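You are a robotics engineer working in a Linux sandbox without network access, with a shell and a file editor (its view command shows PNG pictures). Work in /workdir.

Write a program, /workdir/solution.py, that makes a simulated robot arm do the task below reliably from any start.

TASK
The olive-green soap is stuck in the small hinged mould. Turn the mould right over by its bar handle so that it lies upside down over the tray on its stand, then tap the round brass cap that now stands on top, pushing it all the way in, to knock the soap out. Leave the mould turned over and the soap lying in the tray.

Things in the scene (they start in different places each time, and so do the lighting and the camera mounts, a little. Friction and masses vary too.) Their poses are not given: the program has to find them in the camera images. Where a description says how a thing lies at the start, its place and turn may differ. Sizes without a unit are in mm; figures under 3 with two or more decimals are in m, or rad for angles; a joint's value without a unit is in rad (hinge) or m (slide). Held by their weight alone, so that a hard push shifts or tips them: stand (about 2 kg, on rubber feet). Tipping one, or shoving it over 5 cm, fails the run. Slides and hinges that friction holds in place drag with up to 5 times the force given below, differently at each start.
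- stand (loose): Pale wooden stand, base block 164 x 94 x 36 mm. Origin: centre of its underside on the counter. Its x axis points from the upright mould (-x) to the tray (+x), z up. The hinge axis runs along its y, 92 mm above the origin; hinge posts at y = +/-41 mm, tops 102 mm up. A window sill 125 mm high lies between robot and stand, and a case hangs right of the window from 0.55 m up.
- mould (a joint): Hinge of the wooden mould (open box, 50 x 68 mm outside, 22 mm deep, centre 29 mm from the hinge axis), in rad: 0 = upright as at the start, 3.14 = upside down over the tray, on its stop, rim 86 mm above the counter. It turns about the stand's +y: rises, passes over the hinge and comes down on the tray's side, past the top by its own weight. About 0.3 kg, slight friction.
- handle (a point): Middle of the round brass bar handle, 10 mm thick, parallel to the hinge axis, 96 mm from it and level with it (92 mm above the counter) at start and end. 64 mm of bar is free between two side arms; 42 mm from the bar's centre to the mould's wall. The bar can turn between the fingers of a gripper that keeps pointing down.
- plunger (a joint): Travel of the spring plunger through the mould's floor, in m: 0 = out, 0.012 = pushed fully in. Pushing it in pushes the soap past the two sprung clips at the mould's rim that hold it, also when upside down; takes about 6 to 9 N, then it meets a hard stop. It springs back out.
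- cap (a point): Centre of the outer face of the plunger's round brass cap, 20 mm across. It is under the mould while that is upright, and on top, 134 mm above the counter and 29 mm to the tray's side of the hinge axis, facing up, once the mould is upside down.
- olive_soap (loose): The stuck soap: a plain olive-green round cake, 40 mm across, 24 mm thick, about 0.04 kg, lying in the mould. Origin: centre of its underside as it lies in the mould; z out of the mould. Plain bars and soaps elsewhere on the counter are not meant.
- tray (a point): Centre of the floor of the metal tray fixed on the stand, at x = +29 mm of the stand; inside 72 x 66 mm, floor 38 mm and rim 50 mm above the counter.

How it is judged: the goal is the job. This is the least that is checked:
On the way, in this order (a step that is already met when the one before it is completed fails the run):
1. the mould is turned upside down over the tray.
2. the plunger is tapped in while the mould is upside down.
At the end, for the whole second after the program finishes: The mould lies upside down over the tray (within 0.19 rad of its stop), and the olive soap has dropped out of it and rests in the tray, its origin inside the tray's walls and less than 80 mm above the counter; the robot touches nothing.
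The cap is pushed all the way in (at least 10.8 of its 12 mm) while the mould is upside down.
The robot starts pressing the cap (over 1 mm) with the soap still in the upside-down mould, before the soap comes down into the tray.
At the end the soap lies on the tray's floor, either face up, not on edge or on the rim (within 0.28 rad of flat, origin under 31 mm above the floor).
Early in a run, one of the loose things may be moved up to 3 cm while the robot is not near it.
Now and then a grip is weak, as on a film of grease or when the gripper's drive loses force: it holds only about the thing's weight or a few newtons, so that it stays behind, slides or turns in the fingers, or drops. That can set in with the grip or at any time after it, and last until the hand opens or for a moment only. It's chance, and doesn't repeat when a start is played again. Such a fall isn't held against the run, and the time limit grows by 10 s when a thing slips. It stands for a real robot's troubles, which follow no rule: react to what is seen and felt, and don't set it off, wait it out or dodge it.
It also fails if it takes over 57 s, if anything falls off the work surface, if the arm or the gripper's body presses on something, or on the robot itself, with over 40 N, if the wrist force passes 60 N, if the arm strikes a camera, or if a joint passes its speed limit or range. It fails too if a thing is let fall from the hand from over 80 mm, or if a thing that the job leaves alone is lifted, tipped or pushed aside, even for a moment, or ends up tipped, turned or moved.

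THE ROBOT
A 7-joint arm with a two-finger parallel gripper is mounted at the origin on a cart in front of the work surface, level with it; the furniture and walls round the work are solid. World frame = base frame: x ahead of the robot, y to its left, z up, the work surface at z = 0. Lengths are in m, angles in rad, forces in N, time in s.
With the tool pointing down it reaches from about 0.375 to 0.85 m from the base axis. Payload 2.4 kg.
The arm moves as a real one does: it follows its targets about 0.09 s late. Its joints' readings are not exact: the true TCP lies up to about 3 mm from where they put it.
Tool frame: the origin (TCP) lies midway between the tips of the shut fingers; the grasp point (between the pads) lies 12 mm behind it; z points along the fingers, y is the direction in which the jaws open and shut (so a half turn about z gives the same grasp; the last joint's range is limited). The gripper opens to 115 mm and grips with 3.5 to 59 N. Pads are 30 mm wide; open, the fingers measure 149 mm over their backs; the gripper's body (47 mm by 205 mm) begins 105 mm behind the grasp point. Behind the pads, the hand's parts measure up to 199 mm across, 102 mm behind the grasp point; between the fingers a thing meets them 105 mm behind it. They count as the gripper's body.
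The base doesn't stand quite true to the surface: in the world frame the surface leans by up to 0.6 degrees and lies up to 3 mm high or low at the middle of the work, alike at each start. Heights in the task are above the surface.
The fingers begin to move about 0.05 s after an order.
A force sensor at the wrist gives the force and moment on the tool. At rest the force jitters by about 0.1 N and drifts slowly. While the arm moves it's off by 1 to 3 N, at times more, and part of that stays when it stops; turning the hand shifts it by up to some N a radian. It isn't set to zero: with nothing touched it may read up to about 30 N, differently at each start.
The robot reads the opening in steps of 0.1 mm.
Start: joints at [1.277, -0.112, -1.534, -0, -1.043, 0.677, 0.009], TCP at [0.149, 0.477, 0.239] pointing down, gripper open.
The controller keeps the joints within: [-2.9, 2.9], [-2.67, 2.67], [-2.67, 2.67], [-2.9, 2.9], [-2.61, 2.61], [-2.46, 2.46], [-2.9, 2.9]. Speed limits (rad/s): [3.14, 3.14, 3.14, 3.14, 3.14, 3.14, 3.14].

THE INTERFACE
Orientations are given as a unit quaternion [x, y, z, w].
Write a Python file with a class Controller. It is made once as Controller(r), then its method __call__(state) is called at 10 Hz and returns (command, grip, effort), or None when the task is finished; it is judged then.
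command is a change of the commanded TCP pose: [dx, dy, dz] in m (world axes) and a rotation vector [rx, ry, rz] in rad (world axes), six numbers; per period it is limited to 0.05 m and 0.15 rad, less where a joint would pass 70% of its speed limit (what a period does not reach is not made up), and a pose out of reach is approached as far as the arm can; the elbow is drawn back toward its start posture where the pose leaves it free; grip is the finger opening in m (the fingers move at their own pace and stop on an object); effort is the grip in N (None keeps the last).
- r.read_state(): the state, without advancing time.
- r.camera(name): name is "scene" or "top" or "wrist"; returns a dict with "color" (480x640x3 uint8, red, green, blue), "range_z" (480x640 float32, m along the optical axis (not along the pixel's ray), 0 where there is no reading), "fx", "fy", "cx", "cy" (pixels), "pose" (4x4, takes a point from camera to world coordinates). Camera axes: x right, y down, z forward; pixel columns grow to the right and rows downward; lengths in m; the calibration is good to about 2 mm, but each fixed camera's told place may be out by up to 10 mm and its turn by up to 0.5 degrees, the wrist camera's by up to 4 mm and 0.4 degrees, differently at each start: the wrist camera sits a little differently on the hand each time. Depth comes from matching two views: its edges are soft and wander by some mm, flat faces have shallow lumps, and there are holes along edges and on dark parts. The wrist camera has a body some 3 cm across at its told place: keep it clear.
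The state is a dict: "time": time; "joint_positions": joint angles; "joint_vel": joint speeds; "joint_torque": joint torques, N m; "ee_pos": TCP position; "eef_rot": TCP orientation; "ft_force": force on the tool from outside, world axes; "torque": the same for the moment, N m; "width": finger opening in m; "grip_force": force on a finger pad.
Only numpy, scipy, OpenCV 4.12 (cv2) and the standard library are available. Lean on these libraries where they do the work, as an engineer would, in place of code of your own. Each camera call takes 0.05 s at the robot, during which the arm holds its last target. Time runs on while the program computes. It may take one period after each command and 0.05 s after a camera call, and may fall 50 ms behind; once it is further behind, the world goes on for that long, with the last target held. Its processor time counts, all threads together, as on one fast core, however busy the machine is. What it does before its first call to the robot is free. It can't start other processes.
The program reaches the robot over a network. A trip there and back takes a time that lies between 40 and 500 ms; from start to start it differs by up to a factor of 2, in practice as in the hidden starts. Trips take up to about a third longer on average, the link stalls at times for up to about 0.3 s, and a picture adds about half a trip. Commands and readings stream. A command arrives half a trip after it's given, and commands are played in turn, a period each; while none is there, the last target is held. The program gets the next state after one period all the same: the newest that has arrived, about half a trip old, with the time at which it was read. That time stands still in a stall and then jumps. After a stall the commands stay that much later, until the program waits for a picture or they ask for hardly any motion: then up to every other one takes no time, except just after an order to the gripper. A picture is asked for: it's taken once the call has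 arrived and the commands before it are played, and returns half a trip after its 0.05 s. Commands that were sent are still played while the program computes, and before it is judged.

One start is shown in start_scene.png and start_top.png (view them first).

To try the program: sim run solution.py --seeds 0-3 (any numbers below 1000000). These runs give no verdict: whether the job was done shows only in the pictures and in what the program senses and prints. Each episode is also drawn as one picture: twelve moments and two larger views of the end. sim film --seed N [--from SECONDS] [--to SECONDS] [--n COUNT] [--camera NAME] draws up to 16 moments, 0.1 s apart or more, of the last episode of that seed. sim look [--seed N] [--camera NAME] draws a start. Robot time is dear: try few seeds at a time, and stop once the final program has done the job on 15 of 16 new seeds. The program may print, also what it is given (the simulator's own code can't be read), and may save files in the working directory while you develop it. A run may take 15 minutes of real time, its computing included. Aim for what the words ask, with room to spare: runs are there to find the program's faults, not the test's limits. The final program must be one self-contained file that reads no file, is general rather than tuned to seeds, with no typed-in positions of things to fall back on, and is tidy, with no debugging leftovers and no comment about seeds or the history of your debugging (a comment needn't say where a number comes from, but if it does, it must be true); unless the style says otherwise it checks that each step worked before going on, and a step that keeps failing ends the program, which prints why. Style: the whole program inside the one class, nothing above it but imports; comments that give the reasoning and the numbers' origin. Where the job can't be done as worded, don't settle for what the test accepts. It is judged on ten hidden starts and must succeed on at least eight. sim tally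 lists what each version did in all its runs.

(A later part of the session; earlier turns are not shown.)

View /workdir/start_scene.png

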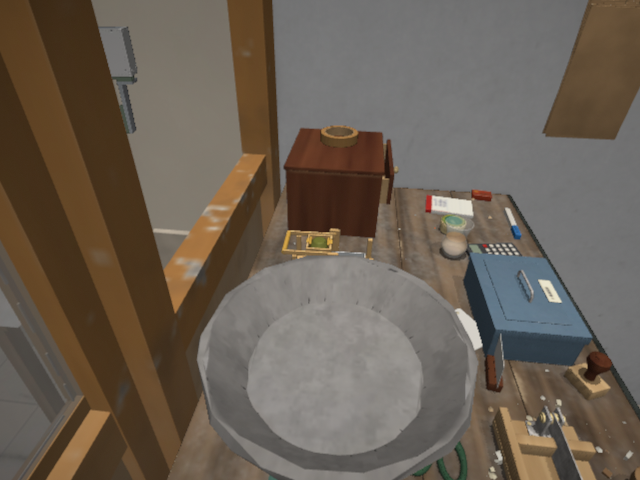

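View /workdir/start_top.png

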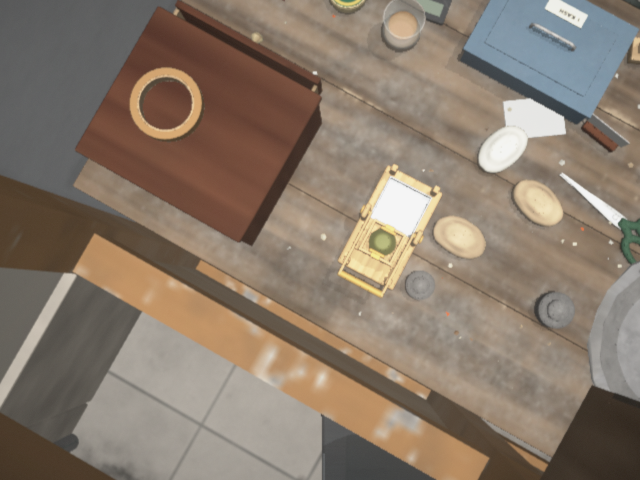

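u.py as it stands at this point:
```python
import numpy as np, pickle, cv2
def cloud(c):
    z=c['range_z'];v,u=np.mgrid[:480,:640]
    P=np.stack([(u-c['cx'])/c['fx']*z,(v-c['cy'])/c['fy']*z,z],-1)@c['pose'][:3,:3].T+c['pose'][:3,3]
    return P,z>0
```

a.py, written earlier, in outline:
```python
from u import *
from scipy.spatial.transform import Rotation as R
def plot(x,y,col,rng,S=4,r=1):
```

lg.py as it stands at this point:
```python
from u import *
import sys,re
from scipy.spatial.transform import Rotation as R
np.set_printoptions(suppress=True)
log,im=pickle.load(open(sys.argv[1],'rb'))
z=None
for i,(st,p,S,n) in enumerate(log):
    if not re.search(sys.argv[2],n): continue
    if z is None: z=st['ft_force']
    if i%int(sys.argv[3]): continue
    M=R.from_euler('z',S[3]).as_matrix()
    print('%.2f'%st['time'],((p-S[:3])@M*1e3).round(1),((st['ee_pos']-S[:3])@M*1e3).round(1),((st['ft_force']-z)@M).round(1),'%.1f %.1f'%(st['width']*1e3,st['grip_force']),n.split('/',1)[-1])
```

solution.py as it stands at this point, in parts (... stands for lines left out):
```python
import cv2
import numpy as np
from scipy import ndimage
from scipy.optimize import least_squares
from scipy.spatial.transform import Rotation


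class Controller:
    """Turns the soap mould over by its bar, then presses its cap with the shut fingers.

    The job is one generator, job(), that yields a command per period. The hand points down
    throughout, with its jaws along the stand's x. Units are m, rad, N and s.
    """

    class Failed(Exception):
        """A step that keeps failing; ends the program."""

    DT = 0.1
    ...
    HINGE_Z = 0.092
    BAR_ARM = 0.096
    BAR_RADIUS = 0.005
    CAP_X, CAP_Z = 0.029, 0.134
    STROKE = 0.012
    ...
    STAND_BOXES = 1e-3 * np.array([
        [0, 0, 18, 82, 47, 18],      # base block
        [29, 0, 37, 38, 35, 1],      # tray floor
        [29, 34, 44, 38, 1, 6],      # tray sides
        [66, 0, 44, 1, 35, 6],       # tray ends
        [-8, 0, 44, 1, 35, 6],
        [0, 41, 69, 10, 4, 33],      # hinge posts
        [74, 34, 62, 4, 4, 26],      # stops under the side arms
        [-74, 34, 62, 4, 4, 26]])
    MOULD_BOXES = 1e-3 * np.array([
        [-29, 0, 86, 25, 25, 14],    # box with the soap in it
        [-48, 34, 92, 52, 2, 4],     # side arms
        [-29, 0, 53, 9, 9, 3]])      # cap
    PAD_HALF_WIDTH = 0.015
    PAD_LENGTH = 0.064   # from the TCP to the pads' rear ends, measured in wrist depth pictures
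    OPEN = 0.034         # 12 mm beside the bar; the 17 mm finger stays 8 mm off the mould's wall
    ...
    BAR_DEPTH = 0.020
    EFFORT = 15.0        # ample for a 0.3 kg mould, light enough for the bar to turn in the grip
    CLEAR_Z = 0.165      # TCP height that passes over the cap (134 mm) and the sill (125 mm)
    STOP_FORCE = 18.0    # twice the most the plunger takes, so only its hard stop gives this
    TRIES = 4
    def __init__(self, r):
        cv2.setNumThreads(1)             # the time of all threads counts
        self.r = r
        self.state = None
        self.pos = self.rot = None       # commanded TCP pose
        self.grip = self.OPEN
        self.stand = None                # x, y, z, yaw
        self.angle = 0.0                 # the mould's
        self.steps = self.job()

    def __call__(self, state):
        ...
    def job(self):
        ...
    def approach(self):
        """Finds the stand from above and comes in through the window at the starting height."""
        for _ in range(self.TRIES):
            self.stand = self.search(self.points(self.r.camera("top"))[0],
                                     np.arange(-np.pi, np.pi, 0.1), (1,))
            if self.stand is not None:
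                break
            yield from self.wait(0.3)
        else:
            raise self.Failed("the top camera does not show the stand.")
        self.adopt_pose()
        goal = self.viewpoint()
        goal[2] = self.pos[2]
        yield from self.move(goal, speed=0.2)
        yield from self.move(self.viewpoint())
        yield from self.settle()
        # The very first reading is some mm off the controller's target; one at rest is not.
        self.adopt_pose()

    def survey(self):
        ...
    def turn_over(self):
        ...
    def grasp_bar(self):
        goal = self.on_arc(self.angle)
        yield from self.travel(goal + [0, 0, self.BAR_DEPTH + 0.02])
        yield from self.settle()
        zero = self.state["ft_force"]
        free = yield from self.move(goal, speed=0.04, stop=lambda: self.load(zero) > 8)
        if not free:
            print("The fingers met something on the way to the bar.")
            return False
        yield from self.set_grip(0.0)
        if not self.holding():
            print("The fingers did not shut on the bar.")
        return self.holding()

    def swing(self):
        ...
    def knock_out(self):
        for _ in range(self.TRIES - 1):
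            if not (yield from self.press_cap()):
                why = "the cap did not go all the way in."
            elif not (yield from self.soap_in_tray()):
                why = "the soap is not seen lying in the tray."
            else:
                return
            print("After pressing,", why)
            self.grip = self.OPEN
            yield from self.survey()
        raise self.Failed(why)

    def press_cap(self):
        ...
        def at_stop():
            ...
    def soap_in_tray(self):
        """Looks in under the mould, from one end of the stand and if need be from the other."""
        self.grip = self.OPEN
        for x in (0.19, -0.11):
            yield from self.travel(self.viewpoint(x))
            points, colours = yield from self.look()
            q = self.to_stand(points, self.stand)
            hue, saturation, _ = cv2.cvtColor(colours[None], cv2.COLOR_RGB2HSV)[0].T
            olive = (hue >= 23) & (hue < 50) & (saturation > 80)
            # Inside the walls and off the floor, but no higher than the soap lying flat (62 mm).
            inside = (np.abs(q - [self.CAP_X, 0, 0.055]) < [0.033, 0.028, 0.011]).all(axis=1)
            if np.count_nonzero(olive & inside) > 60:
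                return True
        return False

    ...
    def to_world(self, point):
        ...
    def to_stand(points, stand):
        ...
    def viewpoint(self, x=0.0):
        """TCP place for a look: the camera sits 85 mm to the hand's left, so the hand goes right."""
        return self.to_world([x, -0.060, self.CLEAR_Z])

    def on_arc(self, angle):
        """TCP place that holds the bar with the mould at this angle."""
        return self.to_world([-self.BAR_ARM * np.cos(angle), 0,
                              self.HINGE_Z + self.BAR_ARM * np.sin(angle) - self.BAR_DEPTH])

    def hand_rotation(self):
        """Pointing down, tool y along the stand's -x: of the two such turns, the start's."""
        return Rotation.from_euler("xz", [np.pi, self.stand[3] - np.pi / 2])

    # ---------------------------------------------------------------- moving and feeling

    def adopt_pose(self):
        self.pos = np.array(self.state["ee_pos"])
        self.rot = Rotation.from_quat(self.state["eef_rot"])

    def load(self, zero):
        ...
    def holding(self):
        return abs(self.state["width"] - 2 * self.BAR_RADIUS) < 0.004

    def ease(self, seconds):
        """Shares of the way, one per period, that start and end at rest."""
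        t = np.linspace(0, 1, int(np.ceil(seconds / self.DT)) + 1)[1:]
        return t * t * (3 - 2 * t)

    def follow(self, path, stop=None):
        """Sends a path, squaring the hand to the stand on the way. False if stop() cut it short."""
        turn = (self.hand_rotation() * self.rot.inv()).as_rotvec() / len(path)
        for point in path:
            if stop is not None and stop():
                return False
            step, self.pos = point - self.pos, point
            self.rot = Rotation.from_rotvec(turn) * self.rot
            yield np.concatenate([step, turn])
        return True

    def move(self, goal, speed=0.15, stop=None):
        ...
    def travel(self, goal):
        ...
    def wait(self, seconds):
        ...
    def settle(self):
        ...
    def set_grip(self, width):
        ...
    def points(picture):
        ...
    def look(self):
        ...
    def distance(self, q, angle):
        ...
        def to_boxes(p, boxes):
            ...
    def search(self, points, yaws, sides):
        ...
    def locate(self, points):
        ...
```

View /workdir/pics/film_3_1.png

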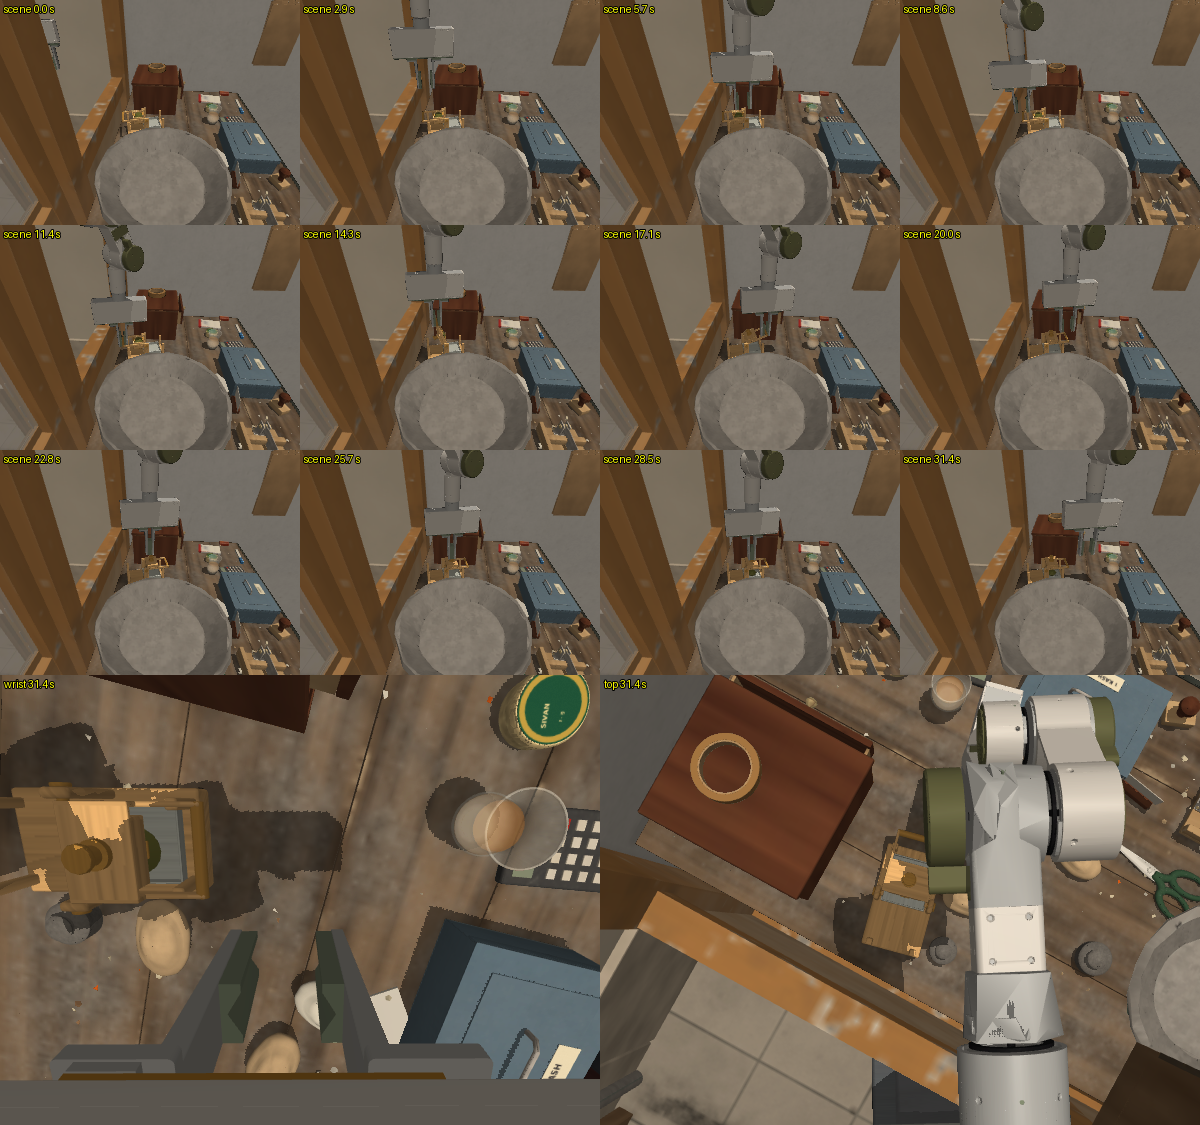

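```bash
cd /workdir; cat > probe.py <<'E'
import numpy as np, pickle
from scipy.spatial.transform import Rotation as R
class Controller:
    def __init__(s,r):
        s.r=r; s.g=s.run(); s.w=.115; s.log=[]; s.im=[]
    def __call__(s,st):
        s.st=st
        c=next(s.g,None)
        if c is None: return None
        s.log.append((st,s.p.copy()))
        return c,s.w,20
    def mv(s,p,Rt,T):
        n=int(T*10);p0=s.p.copy();p=np.array(p)
        rv=(Rt*s.R.inv()).as_rotvec();s.R=Rt
        u=np.linspace(0,1,n+1);u=u*u*(3-2*u)
        for d in np.diff(u):
            s.p=s.p+d*(p-p0)
            yield np.r_[d*(p-p0),d*rv]
        for i in range(5): yield np.zeros(6)
        s.im.append((s.r.camera('wrist'),s.r.read_state()))
        pickle.dump((s.log,s.im),open('d/p2.pk','wb'))
        print(p,s.st['ee_pos'].round(4),s.st['joint_positions'].round(2))
    def run(s):
        s.p=s.st['ee_pos'].copy();R0=s.R=R.from_quat(s.st['eef_rot'])
        t=np.array([-np.sin(1.277),np.cos(1.277),0])
        yield from s.mv([.15,.48,.45],R.from_rotvec(t*1.0)*R0,2.5)
        yield from s.mv([.14,.45,.58],R.from_rotvec(t*1.45)*R0,1.5)
E
sim run probe.py --seeds 1; python3 -c "
from u import *
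from a import plot,cm
log,im=pickle.load(open('d/p2.pk','rb'))
cv2.imwrite('m.png',np.hstack([c['color'][...,::-1] for c,_ in im]))
Ps=[];Cs=[]
for c,_ in im[-1:]:
    P,m=cloud(c);Ps.append(P[m]);Cs.append(c['color'][m][:,::-1])
P=np.vstack(Ps)*100;C=np.vstack(Cs);k=(P[:,2]>20)&(P[:,2]<110)&(abs(P[:,:2])<60).all(1);P=P[k];C=C[k]
cv2.imwrite('m2.png',np.hstack([plot(P[:,0],P[:,1],cm(P[:,2],20,100),(-20,50,-40,40),S=12,r=0),plot(P[:,0],P[:,2],cm(P[:,1],-30,30),(-20,50,20,100),S=12,r=1)]))
"
```

View /workdir/m.png

View /workdir/m2.png

```text
seed 1: stopped at 1.71 s: the arm or the gripper's body pressed on something with over 40 N (arm wrist1 on wall_x0_c0) (1.71 s)
  peaks (forces smoothed over 0.04 s; joint_speed as a share of its limit): {'wrist_N': 10.15, 'joint_speed': 0.33}
seed 1 drawn, picture: /workdir/pics/film_4_1.png
1 run
Traceback (most recent call last):
  File "<string>", line 4, in <module>
    log,im=pickle.load(open('d/p2.pk','rb'))
                       ~~~~^^^^^^^^^^^^^^^^
FileNotFoundError: [Errno 2] No such file or directory: 'd/p2.pk'
```

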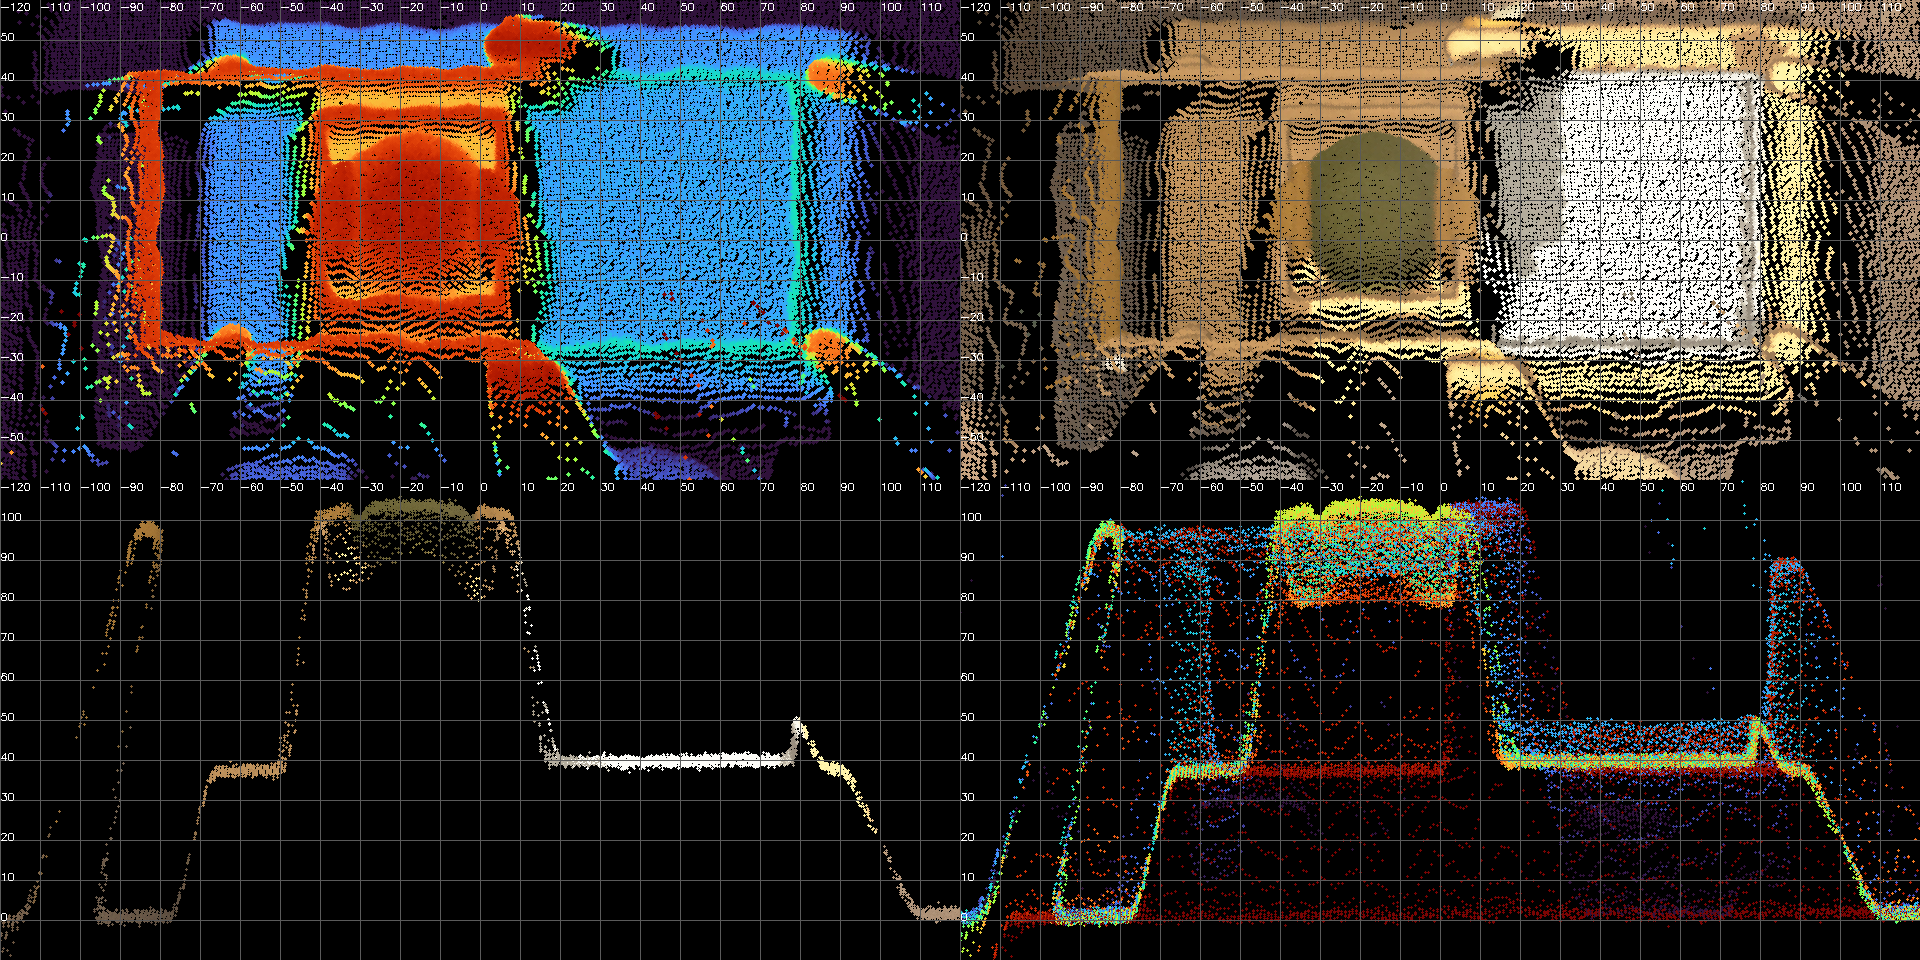

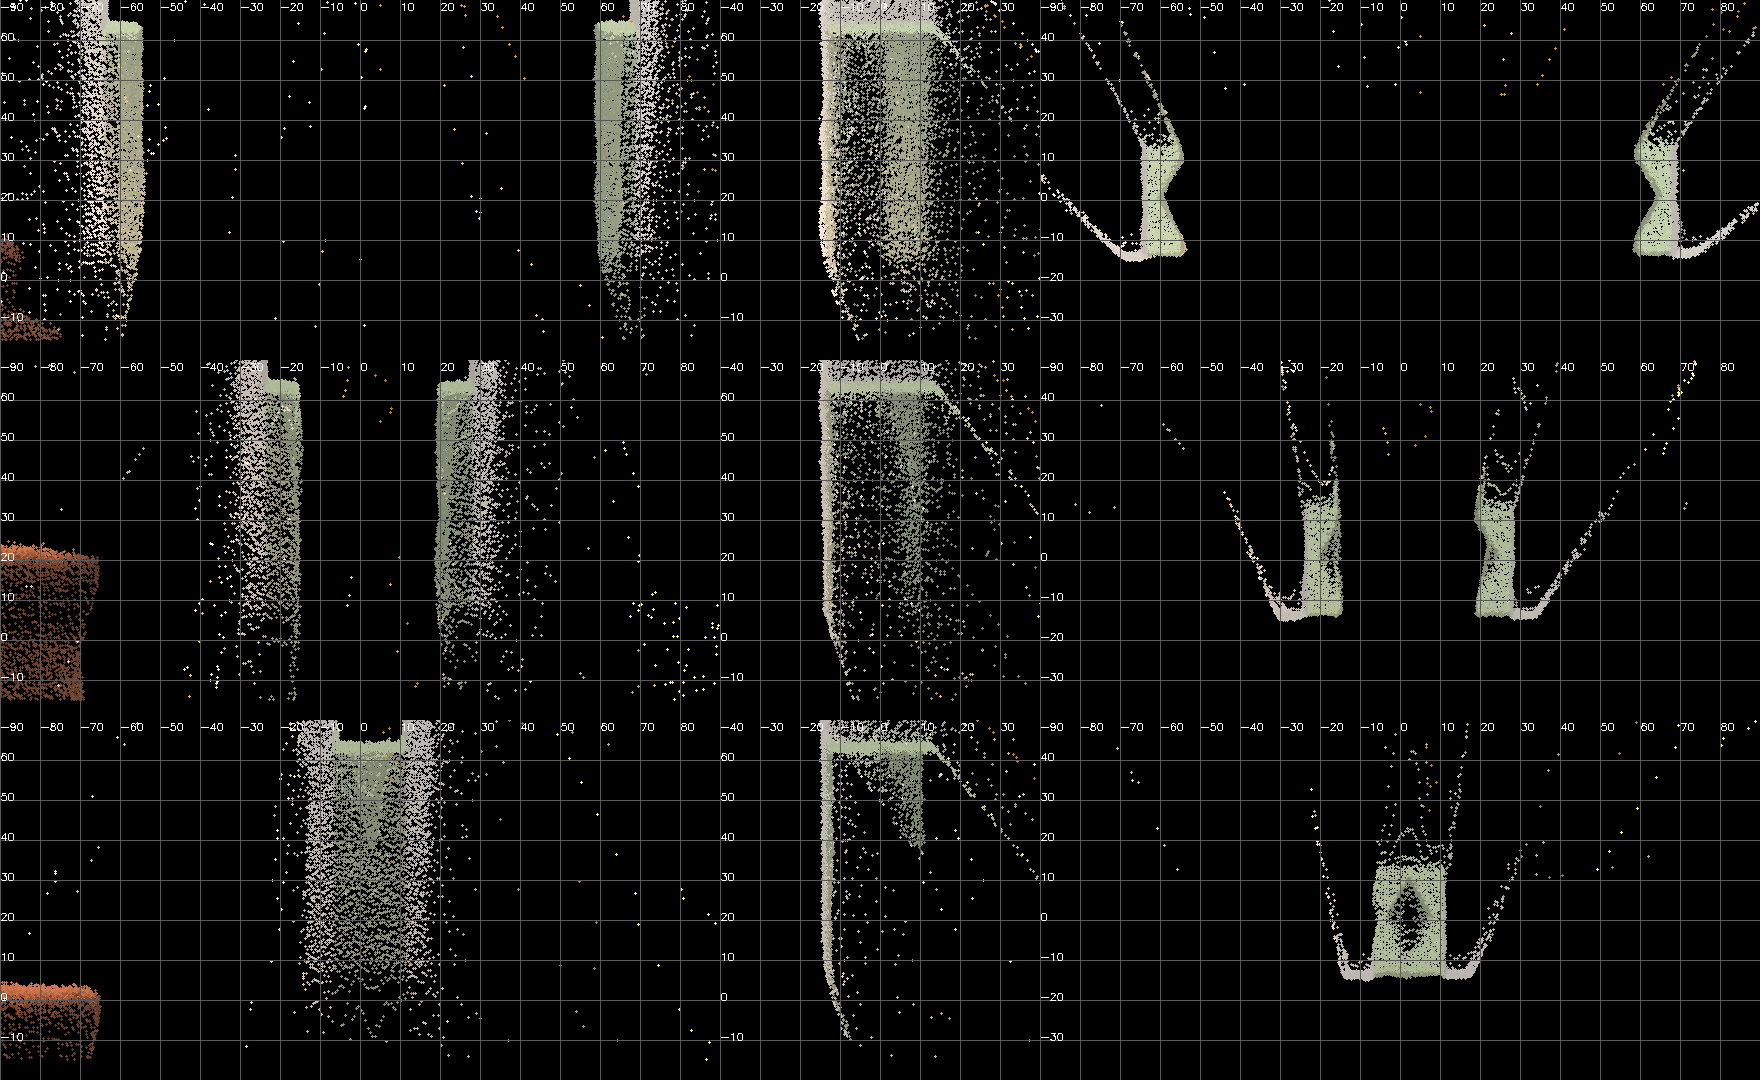

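```bash
cd /workdir; cat > probe2.py <<'E'
import numpy as np, pickle
from scipy.spatial.transform import Rotation as R
class Controller:
    def __init__(s,r):
        s.r=r; s.g=s.run(); s.w=.03; s.log=[]; s.im=[]
    def __call__(s,st):
        s.st=st
        c=next(s.g,None)
        if c is None: return None
        s.log.append((st,s.p.copy()))
        pickle.dump(s.log,open('d/p2l.pk','wb'))
        return c,s.w,20
    def mv(s,p,pitch,roll,T):
        Rt=R.from_euler('z',-.4)*R.from_euler('xy',[-roll,-pitch])*R.from_euler('xz',[np.pi,-np.pi/2])
        n=int(T*10);p0=s.p.copy();p=np.array(p)
        rv=(Rt*s.R.inv()).as_rotvec();s.R=Rt
        u=np.linspace(0,1,n+1);u=u*u*(3-2*u)
        for d in np.diff(u):
            s.p=s.p+d*(p-p0)
            yield np.r_[d*(p-p0),d*rv]
        for i in range(3): yield np.zeros(6)
        s.im.append((s.r.camera('top'),s.r.read_state()))
        pickle.dump(s.im,open('d/p2.pk','wb'))
        print(p,pitch,roll,s.im[-1][1]['ee_pos'].round(3),s.im[-1][1]['joint_positions'].round(3))
    def run(s):
        s.p=np.array([.149,.477,.239]);s.R=R.from_quat(s.st['eef_rot'])
        yield from s.mv([.5,.1,.2],0,0,2.5)
        yield from s.mv([.64,.06,.15],0,0,1.2)
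        yield from s.mv([.64,.03,.15],0,.15,.8)
        yield from s.mv([.64,.03,.15],.25,0,1)
        yield from s.mv([.60,.04,.15],0,0,1)
        yield from s.mv([.60,-.12,.15],0,0,4)
E
sim run probe2.py --seeds 1; cat > k.py <<'E'
from u import *
from scipy.spatial.transform import Rotation as R
from scipy.optimize import least_squares
np.set_printoptions(suppress=True,precision=3)
L=pickle.load(open('d/p2l.pk','rb'));print(L[-1][0]['ee_pos'],L[-1][0]['joint_positions'],[round(l[0]['joint_torque'][0],1) for l in L[-10:]])
L=L+pickle.load(open('d/p1.pk','rb'))[0]
Q=np.array([l[0]['joint_positions'] for l in L]);P=np.array([l[0]['ee_pos'] for l in L]);E=R.from_quat([l[0]['eef_rot'] for l in L])
for s4 in(1,-1):
  ax=np.array([[0,0,1],[0,1,0],[0,-1,0],[0,0,s4],[0,-1,0],[0,1,0],[0,0,1]])
  M=R.identity(len(Q));Ms=[]
  for i in range(7): M=M*R.from_rotvec(Q[:,i:i+1]*ax[i]);Ms.append(M.as_matrix())
  A=np.stack([Ms[0][:,:,2],Ms[0][:,:,1],Ms[1][:,:,2],Ms[2][:,:,2],Ms[3][:,:,1],Ms[4][:,:,2],Ms[5][:,:,2]],-1).reshape(-1,7)
  x=np.linalg.lstsq(A,P.ravel())[0];print(x,np.std(A@x-P.ravel()),(M.inv()*E).as_rotvec().std(0))
d=pickle.load(open('d/p0.pk','rb'));W,m=cloud(d['top'])
for v in(405,420,450,475): print([W[v,u] for u in(555,575,600,620,635)])
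E
python3 k.py
```

```text
seed 1: stopped at 10.26 s: the arm or the gripper's body pressed on something with over 40 N (arm upper2 on shopfront_c2) (10.26 s, 0.06 s of it while the program computed)
  peaks (forces smoothed over 0.04 s; joint_speed as a share of its limit): {'wrist_N': 1.64, 'joint_speed': 0.23}
  printed:
    [0.5 0.1 0.2] 0 0 [0.5 0.1 0.2] [ 0.193 -0.09  -1.59   0.015 -1.01   0.621 -0.978]
    [0.64 0.06 0.15] 0 0 [0.64  0.06  0.149] [ 0.089  0.301 -1.295  0.016 -0.839  0.699 -1.082]
    [0.64 0.03 0.15] 0 0.15 [0.64  0.03  0.149] [ 0.137  0.375 -1.215 -0.113 -0.843  0.775 -1.036]
    [0.64 0.03 0.15] 0.25 0 [0.64  0.031 0.15 ] [ 0.137  0.053 -1.594 -0.116 -0.828  0.442 -1.015]
    [0.6  0.04 0.15] 0 0 [0.6   0.04  0.149] [ 0.062  0.187 -1.417  0.016 -0.885  0.644 -1.11 ]
seed 1 drawn, picture: /workdir/pics/film_5_1.png
1 run
[0.601 0.008 0.15 ] [ 0.008  0.184 -1.419  0.017 -0.887  0.644 -1.163] [np.float64(-8.5), np.float64(-9.0), np.float64(-8.8), np.float64(-8.9), np.float64(-8.8), np.float64(-8.7), np.float64(-8.8), np.float64(-8.8), np.float64(-8.8), np.float64(-8.8)]
[ 0.322  0.012  0.324  0.457 -0.017  0.134  0.369] 3.9818435534588035e-16 [0. 0. 0.]
[-0.149 -0.252  0.35   0.553  0.247 -0.018  0.052] 0.014993823267262953 [0.039 0.065 0.014]
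[array([ 0.256, -0.209, -0.002]), array([0.461, 0.134, 1.39 ]), array([ 0.341, -0.104,  0.582]), array([0.461, 0.134, 1.39 ]), array([ 0.29 , -0.247,  0.242])]
[array([0.461, 0.134, 1.39 ]), array([ 0.323, -0.09 ,  0.552]), array([ 0.334, -0.092,  0.62 ]), array([ 0.341, -0.095,  0.663]), array([0.461, 0.134, 1.39 ])]
[array([0.461, 0.134, 1.39 ]), array([ 0.307, -0.076,  0.603]), array([ 0.317, -0.081,  0.656]), array([ 0.323, -0.086,  0.691]), array([ 0.327, -0.09 ,  0.712])]
[array([ 0.281, -0.063,  0.582]), array([ 0.291, -0.069,  0.627]), array([ 0.302, -0.075,  0.676]), array([ 0.309, -0.079,  0.712]), array([ 0.314, -0.083,  0.734])]
```

```bash
cd /workdir; python3 - <<'E'
import pickle
L=pickle.load(open('d/p2l.pk','rb'))
print([(round(float(l[0]['joint_positions'][0]),3),round(float(l[0]['joint_torque'][0]),1)) for l in L[-24:-8]])
s=open('solution.py').read()
def rep(a,b):
    global s
    assert s.count(a)==1,a
    s=s.replace(a,b)
rep('''The hand points down
    throughout, with its jaws along the stand's x. Units''','''The hand points down,
    or leans a little to the left, with its jaws along the stand's x. Units''')
rep('''    TRIES = 4
''','''    # In trials the arm met the window's right post, or the case, with the wrist at a bearing of
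    # about 0.01 rad from the base. This bearing keeps it some 15 to 20 mm off them.
    MIN_BEARING = 0.10
    LEAN_LEVER = 0.44    # the wrist's sideways shift per rad of the hand's lean, measured
    TRIES = 4
''')
rep('''        self.grip = self.OPEN
        self.stand''','''        self.grip = self.OPEN
        self.stand''')
rep('''        yield from self.move(goal, speed=0.2)
''','''        yield from self.move(goal, speed=0.2, rot=self.hand_rotation(goal))
''')
rep('''goal + [0, 0, self.BAR_DEPTH + 0.02])''','''goal + [0, 0, self.BAR_DEPTH + 0.02], lean_for=self.on_arc(np.pi))''')
rep('''        for x in (0.19, -0.11):
''','''        # The near look stays 0.39 m from the base axis, where the arm can still point down.
        for x in (max(-0.16, 0.39 - np.linalg.norm(self.stand[:2])), 0.16):
''')
rep("[x, -0.060, self","[x, -0.030, self")
rep('''"""TCP place for a look: the camera sits 85 mm to the hand's left, so the hand goes right."""''','''"""TCP place for a look: to the right, so the camera on the left sees past the fingers."""''')
a=s.index("    def hand_rotation");b=s.index("    # ---------------------------------------------------------------- moving")
s=s[:a]+'''    def hand_rotation(self, point):
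        """Tool y along the stand's -x, with the least lean that lets the TCP reach this point.

        Leaning about the jaws' axis takes the wrist to the left, away from the window's post,
        and leaves the pads square to the bar.
        """
        yaw, bearing = self.stand[3], self.MIN_BEARING
        excess = point[0] * np.sin(bearing) - point[1] * np.cos(bearing)
        lean = np.clip(excess / (self.LEAN_LEVER * np.cos(yaw - bearing)), 0, 0.45)
        return Rotation.from_euler("xzxz"[:2], [np.pi, -np.pi / 2]).__rmul__(0)

'''.replace('''Rotation.from_euler("xzxz"[:2], [np.pi, -np.pi / 2]).__rmul__(0)''','''Rotation.from_euler("xyz", [np.pi, -lean, yaw - np.pi / 2])''')+s[b:]
a=s.index("    def follow");b=s.index("    def wait")
s=s[:a]+'''    def follow(self, path, stop=None, turns=None):
        """Sends a path, a point and a small turn per period. False if stop() cut it short."""
        for point, turn in zip(path, np.zeros((len(path), 3)) if turns is None else turns):
            if stop is not None and stop():
                return False
            step, self.pos = point - self.pos, point
            self.rot = Rotation.from_rotvec(turn) * self.rot
            yield np.concatenate([step, turn])
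        return True

    def move(self, goal, speed=0.15, stop=None, rot=None):
        way = goal - self.pos
        turn = np.zeros(3) if rot is None else (rot * self.rot.inv()).as_rotvec()
        length = max(np.linalg.norm(way), 0.3 * np.linalg.norm(turn))
        if length < 0.001:
            return True
        shares = self.ease(0.3 + length / speed)
        return (yield from self.follow(self.pos + np.outer(shares, way), stop,
                                       np.outer(np.diff(shares, prepend=0), turn)))

    def travel(self, goal, lean_for=None):
        """Up, across and down, so as to pass over everything on the stand."""
        z = max(self.pos[2], goal[2], self.stand[2] + self.CLEAR_Z)
        rot = self.hand_rotation(goal if lean_for is None else lean_for)
        yield from self.move(np.r_[self.pos[:2], z])
        yield from self.move(np.r_[goal[:2], z], rot=rot)
        yield from self.move(goal)

'''+s[b:]
open('solution.py','w').write(s)
import solution,numpy as np
c=solution.Controller(None);c.stand=np.array([.54,.05,0,-.45]);print(c.hand_rotation([.63,0]).as_matrix().round(3))
E
python3 mkdev.py; sim run dev.py --seeds 0
```

```text
[(0.132, -9.8), (0.123, -9.1), (0.114, -9.5), (0.102, -8.7), (0.092, -8.4), (0.081, -7.8), (0.073, -7.6), (0.065, -7.0), (0.062, -7.0), (0.061, -7.8), (0.062, -7.2), (0.061, -7.2), (0.062, -9.5), (0.061, -9.2), (0.059, -8.5), (0.056, -9.0)]
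[[-0.429 -0.9   -0.073]
 [-0.888  0.435 -0.15 ]
 [ 0.167  0.    -0.986]]
seed 0: ran (35.0 s, 2.32 s of it while the program computed)
  peaks (forces smoothed over 0.04 s; joint_speed as a share of its limit): {'wrist_N': 20.02, 'joint_speed': 0.2}
  printed:
      search [ 0.539  0.09   0.    -0.542] 17.2
      cam [ 2.3 -1.8 -0.1]
      search [ 0.529  0.098  0.    -0.467] 18.6
      fit t=6.9 [ 0.5339  0.0986  0.0027 -0.4935 -0.0104] 0.8 13
      cam [ 2.6 -1.5  0.4]
      search [ 0.53   0.095  0.    -0.494] 19.8
      fit t=23.1 [ 5.3290e-01  9.9200e-02  2.5000e-03 -4.8950e-01  3.1605e+00] 0.8 8
      press [-4.4 -0.3 20.1] [ 0.  -0.1 14.2] [ 0.  0. 18.]
      cam [ 2.5 -1.3  0.2]
      soap 749 869 [28. 31. 33.] [[0.008, 0.023], [-0.009, 0.023], [0.046, 0.063]]
    Done: the mould is turned over and the soap is seen in the tray.
    d/r4.pk
seed 0 drawn, picture: /workdir/pics/film_6_0.png
1 run
```

```bash
cd /workdir; python3 lg.py d/r4.pk 'turn_over/(gr|sw|set)' 3;python3 lg.py d/r4.pk 'press' 1 | tail -n +18; python3 -c "
from u import *
log,im=pickle.load(open('d/r4.pk','rb'));print([round(i[2]['time'],1) for i in im])
I=[c['color'][...,::-1] for n,c,_ in im]
P,m=cloud(im[0][1]);print(np.median(P[250:350,450:520,2]))
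b=cv2.applyColorMap(np.clip((P[...,2]+.03)/.15*255,0,255).astype(np.uint8),cv2.COLORMAP_TURBO)*m[...,None]
cv2.imwrite('m.png',np.vstack([np.hstack([b,I[2],I[-5]]),np.hstack([I[-4],I[-3],I[-1]])]))"
```

View /workdir/m.png

```text
7.62 [  6.9 -34.9 163.7] [  6.7 -35.1 162.1] [-0.6 -0.3 -0.4] 34.0 0.0 grasp_bar/travel/move/follow
7.92 [  4.5 -34.1 165. ] [  6.7 -35.1 162.1] [-0.7 -0.1 -0.4] 34.0 0.0 grasp_bar/travel/move/follow
8.22 [-24.  -24.4 165. ] [  4.  -32.9 163.6] [-0.6 -0.7 -0.5] 34.0 0.0 grasp_bar/travel/move/follow
8.51 [-65.1 -10.5 165. ] [-27.  -23.3 165.6] [-1.5  0.9 -0.5] 34.0 0.0 grasp_bar/travel/move/follow
8.81 [-93.6  -0.8 165. ] [-68.   -9.4 165.4] [-0.4  0.1 -1.3] 34.0 0.0 grasp_bar/travel/move/follow
9.10 [-96.   -0.  154.5] [-94.2  -0.6 165.2] [-1.6 -0.7 -0.5] 34.0 0.0 grasp_bar/travel/move/follow
9.40 [-96.   -0.  122.5] [-96.5  -0.7 155.5] [-1.6 -1.3  1.3] 34.0 0.0 grasp_bar/travel/move/follow
9.72 [-96.  -0. 112.] [-96.8  -0.9 119.9] [-1.1 -1.2 -1.5] 34.0 0.0 grasp_bar/settle/wait
10.02 [-96.   -0.  111.4] [-96.   -0.1 112. ] [-0.6 -0.4 -0.2] 34.0 0.0 grasp_bar/move/follow
10.50 [-96.   -0.  104.1] [-95.7   0.2 111.4] [-0.3 -0.4  0.2] 34.0 0.0 grasp_bar/move/follow
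10.80 [-96.  -0.  92.] [-96.1  -0.2 102.4] [-0.7 -1.6 -0. ] 34.0 0.0 grasp_bar/move/follow
11.10 [-96.   -0.   79.9] [-96.2  -0.3  90.6] [-0.2 -1.2 -0.8] 34.0 0.0 grasp_bar/move/follow
11.40 [-96.   -0.   72.6] [-96.2  -0.2  78.8] [-0.4 -0.7 -0.8] 34.0 0.0 grasp_bar/move/follow
11.70 [-96.  -0.  72.] [-96.3  -0.3  72.2] [-0.5 -0.7 -0.4] 34.0 0.0 grasp_bar/set_grip/settle/wait
12.17 [-96.   -0.   72.6] [-95.6  -0.1  71.9] [ 1.5 -1.4 -1.6] 9.6 15.0 swing/follow
12.48 [-95.9   0.   75.6] [-95.6  -0.1  71.9] [ 1.3 -1.2 -1.3] 9.6 15.0 swing/follow
12.78 [-95.6   0.   80.9] [-95.6  -0.1  72.1] [ 3.8  0.2 -4.5] 9.6 15.0 swing/follow
13.07 [-94.6  -0.   88.2] [-95.3  -0.1  79.9] [ 5.5 -0.1 -5.8] 9.6 15.0 swing/follow
13.38 [-92.6  -0.   97.4] [-94.9   0.   87.2] [ 5.2 -0.9 -6.6] 9.6 15.0 swing/follow
13.68 [-89.1  -0.  107.8] [-93.7   0.2  96.5] [ 5.2 -0.9 -6.7] 9.6 15.0 swing/follow
13.98 [-83.6  -0.  119.2] [-90.4   0.1 107.1] [ 3.1 -0.7 -6.1] 9.6 15.0 swing/follow
14.28 [-75.9   0.  130.7] [-84.4   0.2 120.4] [ 1.7 -0.2 -7.1] 9.6 15.0 swing/follow
14.58 [-65.9   0.  141.8] [-76.4   0.2 133.1] [-0.7  0.7 -6.2] 9.6 15.0 swing/follow
14.88 [-53.5  -0.  151.7] [-67.7   0.2 143.3] [-5.7  0.6 -2. ] 9.6 15.0 swing/follow
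15.16 [-39.   -0.  159.7] [-57.5   0.  152.5] [-8.5  3.1  1.7] 9.6 15.0 swing/follow
15.48 [-22.9  -0.  165.2] [-42.7   0.1 162.2] [-10.2   2.7   9.4] 9.6 15.0 swing/follow
15.78 [ -5.8  -0.  167.8] [-25.4   0.2 168.1] [-7.5  2.1 10. ] 9.6 15.0 swing/follow
16.08 [ 11.6   0.  167.3] [ -6.7   0.3 170.2] [-4.   0.7  8.5] 9.6 15.0 swing/follow
16.38 [ 28.4   0.  163.7] [ 11.6   0.3 168.7] [-3.8 -0.4  6.4] 9.6 15.0 swing/follow
16.68 [ 44.   -0.  157.3] [ 24.4   0.2 165.5] [-4.7  1.3  5. ] 9.6 15.0 swing/follow
16.96 [ 57.9  -0.  148.6] [ 41.3   0.2 158.3] [-2.1  0.6  3.6] 9.6 15.0 swing/follow
17.27 [ 69.5   0.  138.2] [ 55.7   0.1 148.9] [-2.5  2.   2.3] 9.6 15.0 swing/follow
17.58 [ 78.8   0.  126.9] [ 67.8  -0.1 138.8] [-2.6  3.4  1.1] 9.6 15.0 swing/follow
17.87 [ 85.7   0.  115.3] [ 77.   -0.3 128.1] [-2.6  4.1  1.7] 9.6 15.0 swing/follow
18.18 [ 90.4   0.  104.2] [ 84.6  -0.4 116.3] [-2.5  2.6  0.9] 9.6 15.0 swing/follow
18.48 [93.4  0.  94.1] [ 89.7  -0.4 105.1] [-2.8  1.8  1.1] 9.6 15.0 swing/follow
18.78 [95.   0.  85.6] [92.7 -0.4 96.1] [-5.6  0.8  1.5] 9.6 15.0 swing/follow
19.07 [95.8 -0.  78.8] [94.6 -0.4 86.8] [-5.4 -0.3  1.1] 9.6 15.0 swing/follow
19.38 [96.  -0.  74.3] [95.5 -0.4 79.3] [-5.2 -0.4  1.1] 9.6 15.0 swing/follow
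19.67 [96.  -0.  72.1] [95.6 -0.4 74.7] [-5.5  0.1  1.5] 9.6 15.0 swing/follow
19.98 [96.  0. 72.] [95.7 -0.4 74.2] [-7.1 -1.2 10.8] 9.6 15.0 swing/wait
20.28 [96.  0. 72.] [95.7 -0.3 74.1] [-7.5 -1.5  8.4] 9.8 6.5 set_grip/settle/wait
25.44 [ 29.   0. 141.] [ 28.8   0.1 143.6] [ 0.4 -0.1 -0.5] 0.5 0.0 press_cap/move/follow
25.54 [ 29.    0.  139.6] [ 28.7   0.  143. ] [ 0.6 -0.3 -0.5] 0.5 0.0 press_cap/move/follow
25.63 [ 29.   0. 138.] [ 28.9   0.2 142.3] [ 0.4 -0.4 -0.2] 0.5 0.0 press_cap/move/follow
25.74 [ 29.    0.  136.3] [ 28.7   0.  140.6] [ 0.  -0.2  0.2] 0.5 0.0 press_cap/move/follow
25.78 [ 29.    0.  134.5] [ 28.6  -0.  139.9] [ 0.2  0.1 -0.3] 0.5 0.0 press_cap/move/follow
25.78 [ 29.    0.  132.7] [ 28.6  -0.  139.9] [ 0.2  0.1 -0.3] 0.5 0.0 press_cap/move/follow
26.02 [ 29.   0. 131.] [ 28.5  -0.1 136.1] [ 0.3 -0.4 -0.4] 0.5 0.0 press_cap/move/follow
26.12 [ 29.    0.  129.4] [ 28.7  -0.  135.6] [ 0.9 -0.3  0.3] 0.5 0.0 press_cap/move/follow
26.24 [ 29.   0. 128.] [ 28.9   0.1 133.8] [ 0.  -0.6  0. ] 0.5 0.0 press_cap/move/follow
26.32 [ 29.    0.  126.8] [ 28.6  -0.  132.1] [ 0.4 -0.4  0.2] 0.5 0.4 press_cap/move/follow
26.43 [ 29.    0.  125.8] [ 28.7  -0.  130.5] [ 0.5 -1.   1.2] 0.5 0.9 press_cap/move/follow
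26.53 [ 29.    0.  125.2] [ 28.7  -0.  129.1] [ 0.1 -0.4  1.4] 0.5 1.0 press_cap/move/follow
26.64 [ 29.   0. 125.] [ 28.7  -0.  127.5] [-0.3 -0.5  1.8] 0.5 1.2 press_cap/move/follow
26.73 [ 29.    0.  124.7] [ 28.7  -0.  126.5] [-0.  -1.1  1.8] 0.5 1.2 press_cap/follow
26.83 [ 29.    0.  124.4] [ 28.7  -0.  125.5] [-0.3 -0.9  1.4] 0.5 1.0 press_cap/follow
26.92 [ 29.    0.  124.1] [ 28.7  -0.  125. ] [ 0.2 -0.5  1.1] 0.5 0.9 press_cap/follow
26.92 [ 29.    0.  123.8] [ 28.7  -0.  125. ] [ 0.2 -0.5  1.1] 0.5 0.9 press_cap/follow
27.14 [ 29.    0.  123.5] [ 28.7  -0.  124.5] [ 0.4 -0.8  1. ] 0.5 0.8 press_cap/follow
27.24 [ 29.    0.  123.2] [ 28.7  -0.  124.2] [ 0.1 -0.5  1.1] 0.5 0.8 press_cap/follow
27.33 [ 29.    0.  122.9] [ 28.7  -0.  123.7] [ 0.3 -0.3  0.8] 0.5 0.8 press_cap/follow
27.44 [ 29.    0.  122.6] [ 28.7  -0.  123.4] [ 0.2 -0.5  1.2] 0.5 0.8 press_cap/follow
27.54 [ 29.    0.  122.3] [ 28.7  -0.  123.1] [ 0.5 -0.4  1.1] 0.5 0.8 press_cap/follow
27.64 [ 29.   0. 122.] [ 28.7  -0.1 122.8] [ 0.1 -0.5  1.3] 0.5 0.8 press_cap/follow
27.74 [ 29.    0.  121.7] [ 28.7  -0.  122.6] [ 0.2 -0.6  1.3] 0.5 0.9 press_cap/follow
27.83 [ 29.    0.  121.4] [ 28.7  -0.1 122.3] [-0.  -0.5  1.2] 0.5 0.9 press_cap/follow
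27.94 [ 29.    0.  121.1] [ 28.7  -0.  122. ] [ 0.2 -0.8  1.3] 0.5 0.9 press_cap/follow
28.04 [ 29.    0.  120.8] [ 28.7  -0.  121.7] [ 0.3 -0.6  1.6] 0.5 0.9 press_cap/follow
28.12 [ 29.    0.  120.5] [ 28.7  -0.  121.4] [ 0.2 -0.3  1.4] 0.5 0.9 press_cap/follow
28.24 [ 29.    0.  120.2] [ 28.7  -0.1 121. ] [ 0.1 -0.7  1.3] 0.5 0.9 press_cap/follow
28.33 [ 29.    0.  119.9] [ 28.7  -0.  120.8] [ 0.1 -0.4  1.5] 0.5 0.9 press_cap/follow
28.42 [ 29.    0.  119.6] [ 28.7  -0.  120.6] [-0.1 -0.7  2.5] 0.5 1.4 press_cap/follow
28.42 [ 29.    0.  119.3] [ 28.7  -0.  120.6] [-0.1 -0.7  2.5] 0.5 1.4 press_cap/follow
28.42 [ 29.   0. 119.] [ 28.7  -0.  120.6] [-0.1 -0.7  2.5] 0.5 1.4 press_cap/follow
28.74 [ 29.    0.  118.7] [ 28.8  -0.  120.4] [-0.5 -1.1  5.5] 0.5 3.0 press_cap/follow
28.83 [ 29.    0.  118.4] [ 28.8   0.  120.3] [-0.7 -1.2  7.1] 0.5 3.8 press_cap/follow
28.94 [ 29.    0.  118.1] [ 28.8   0.  120.2] [-1.2 -1.3  9.6] 0.5 5.0 press_cap/follow
29.03 [ 29.    0.  117.8] [ 28.9   0.  120.1] [-1.4 -1.6 10.5] 0.5 5.4 press_cap/follow
29.14 [ 29.    0.  117.5] [ 28.9   0.  120.1] [-1.5 -1.7 11.4] 0.5 5.9 press_cap/follow
29.23 [ 29.    0.  117.2] [ 28.9   0.  120.1] [-1.8 -2.1 12.1] 0.5 6.3 press_cap/follow
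29.32 [ 29.    0.  116.9] [ 28.9   0.  120. ] [-1.9 -2.  13.5] 0.5 6.9 press_cap/follow
29.43 [ 29.    0.  116.6] [ 28.9   0.  120. ] [-2.3 -2.1 14.6] 0.5 7.4 press_cap/follow
29.53 [ 29.    0.  116.3] [ 28.9   0.1 119.9] [-2.6 -2.1 15.4] 0.5 8.0 press_cap/follow
29.64 [ 29.   0. 116.] [ 28.9   0.1 119.9] [-2.7 -2.2 16.5] 0.5 8.6 press_cap/follow
29.74 [ 29.   0. 116.] [ 28.9   0.1 119.8] [-2.9 -2.3 17.8] 0.5 9.1 press_cap/wait
29.83 [ 29.   0. 116.] [ 28.9   0.1 119.8] [-3.2 -2.6 18.7] 0.5 9.6 press_cap/wait
29.94 [ 29.   0. 116.] [ 28.9   0.1 119.8] [-3.3 -2.6 19.3] 0.5 9.9 press_cap/wait
30.03 [ 29.    0.  116.8] [ 28.9   0.1 119.8] [-3.4 -2.7 19.4] 0.5 9.9 press_cap/move/follow
30.14 [ 29.    0.  119.1] [ 28.9   0.1 119.8] [-3.3 -2.6 19.4] 0.5 9.9 press_cap/move/follow
30.15 [ 29.    0.  122.6] [ 29.    0.1 119.8] [-3.3 -2.8 19.5] 0.5 9.9 press_cap/move/follow
30.34 [ 29.    0.  127.1] [ 29.    0.1 119.8] [-3.3 -2.6 19.5] 0.5 9.9 press_cap/move/follow
30.43 [ 29.    0.  132.2] [ 29.    0.1 119.8] [-3.3 -2.8 19.5] 0.5 9.9 press_cap/move/follow
30.53 [ 29.    0.  137.7] [ 29.    0.1 119.8] [-3.3 -2.6 19.6] 0.5 9.9 press_cap/move/follow
30.64 [ 29.    0.  143.3] [ 28.9   0.1 120. ] [-2.7 -2.3 14.5] 0.5 7.5 press_cap/move/follow
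30.73 [ 29.    0.  148.8] [ 28.8  -0.  120.5] [-0.6 -0.7  3.6] 0.5 2.0 press_cap/move/follow
30.83 [ 29.    0.  153.9] [ 28.6  -0.2 123.4] [2.  1.1 0.1] 0.5 0.8 press_cap/move/follow
30.94 [ 29.    0.  158.4] [ 28.6  -0.1 132.4] [ 0.9 -0.7  2. ] 0.5 0.3 press_cap/move/follow
31.03 [ 29.    0.  161.9] [ 28.   -0.5 139.2] [ 0.1 -0.6 -1.1] 0.5 0.0 press_cap/move/follow
31.13 [ 29.    0.  164.2] [ 28.5  -0.2 146. ] [ 0.9 -0.7 -0.1] 0.5 0.0 press_cap/move/follow
31.23 [ 29.   0. 165.] [ 28.7   0.  152.1] [ 0.6  0.8 -0.6] 0.5 0.0 press_cap/move/follow
[0.2, 5.6, 6.9, 10.2, 12.1, 20.6, 23.1, 25.1, 33.5]
0.014420677139486693
```

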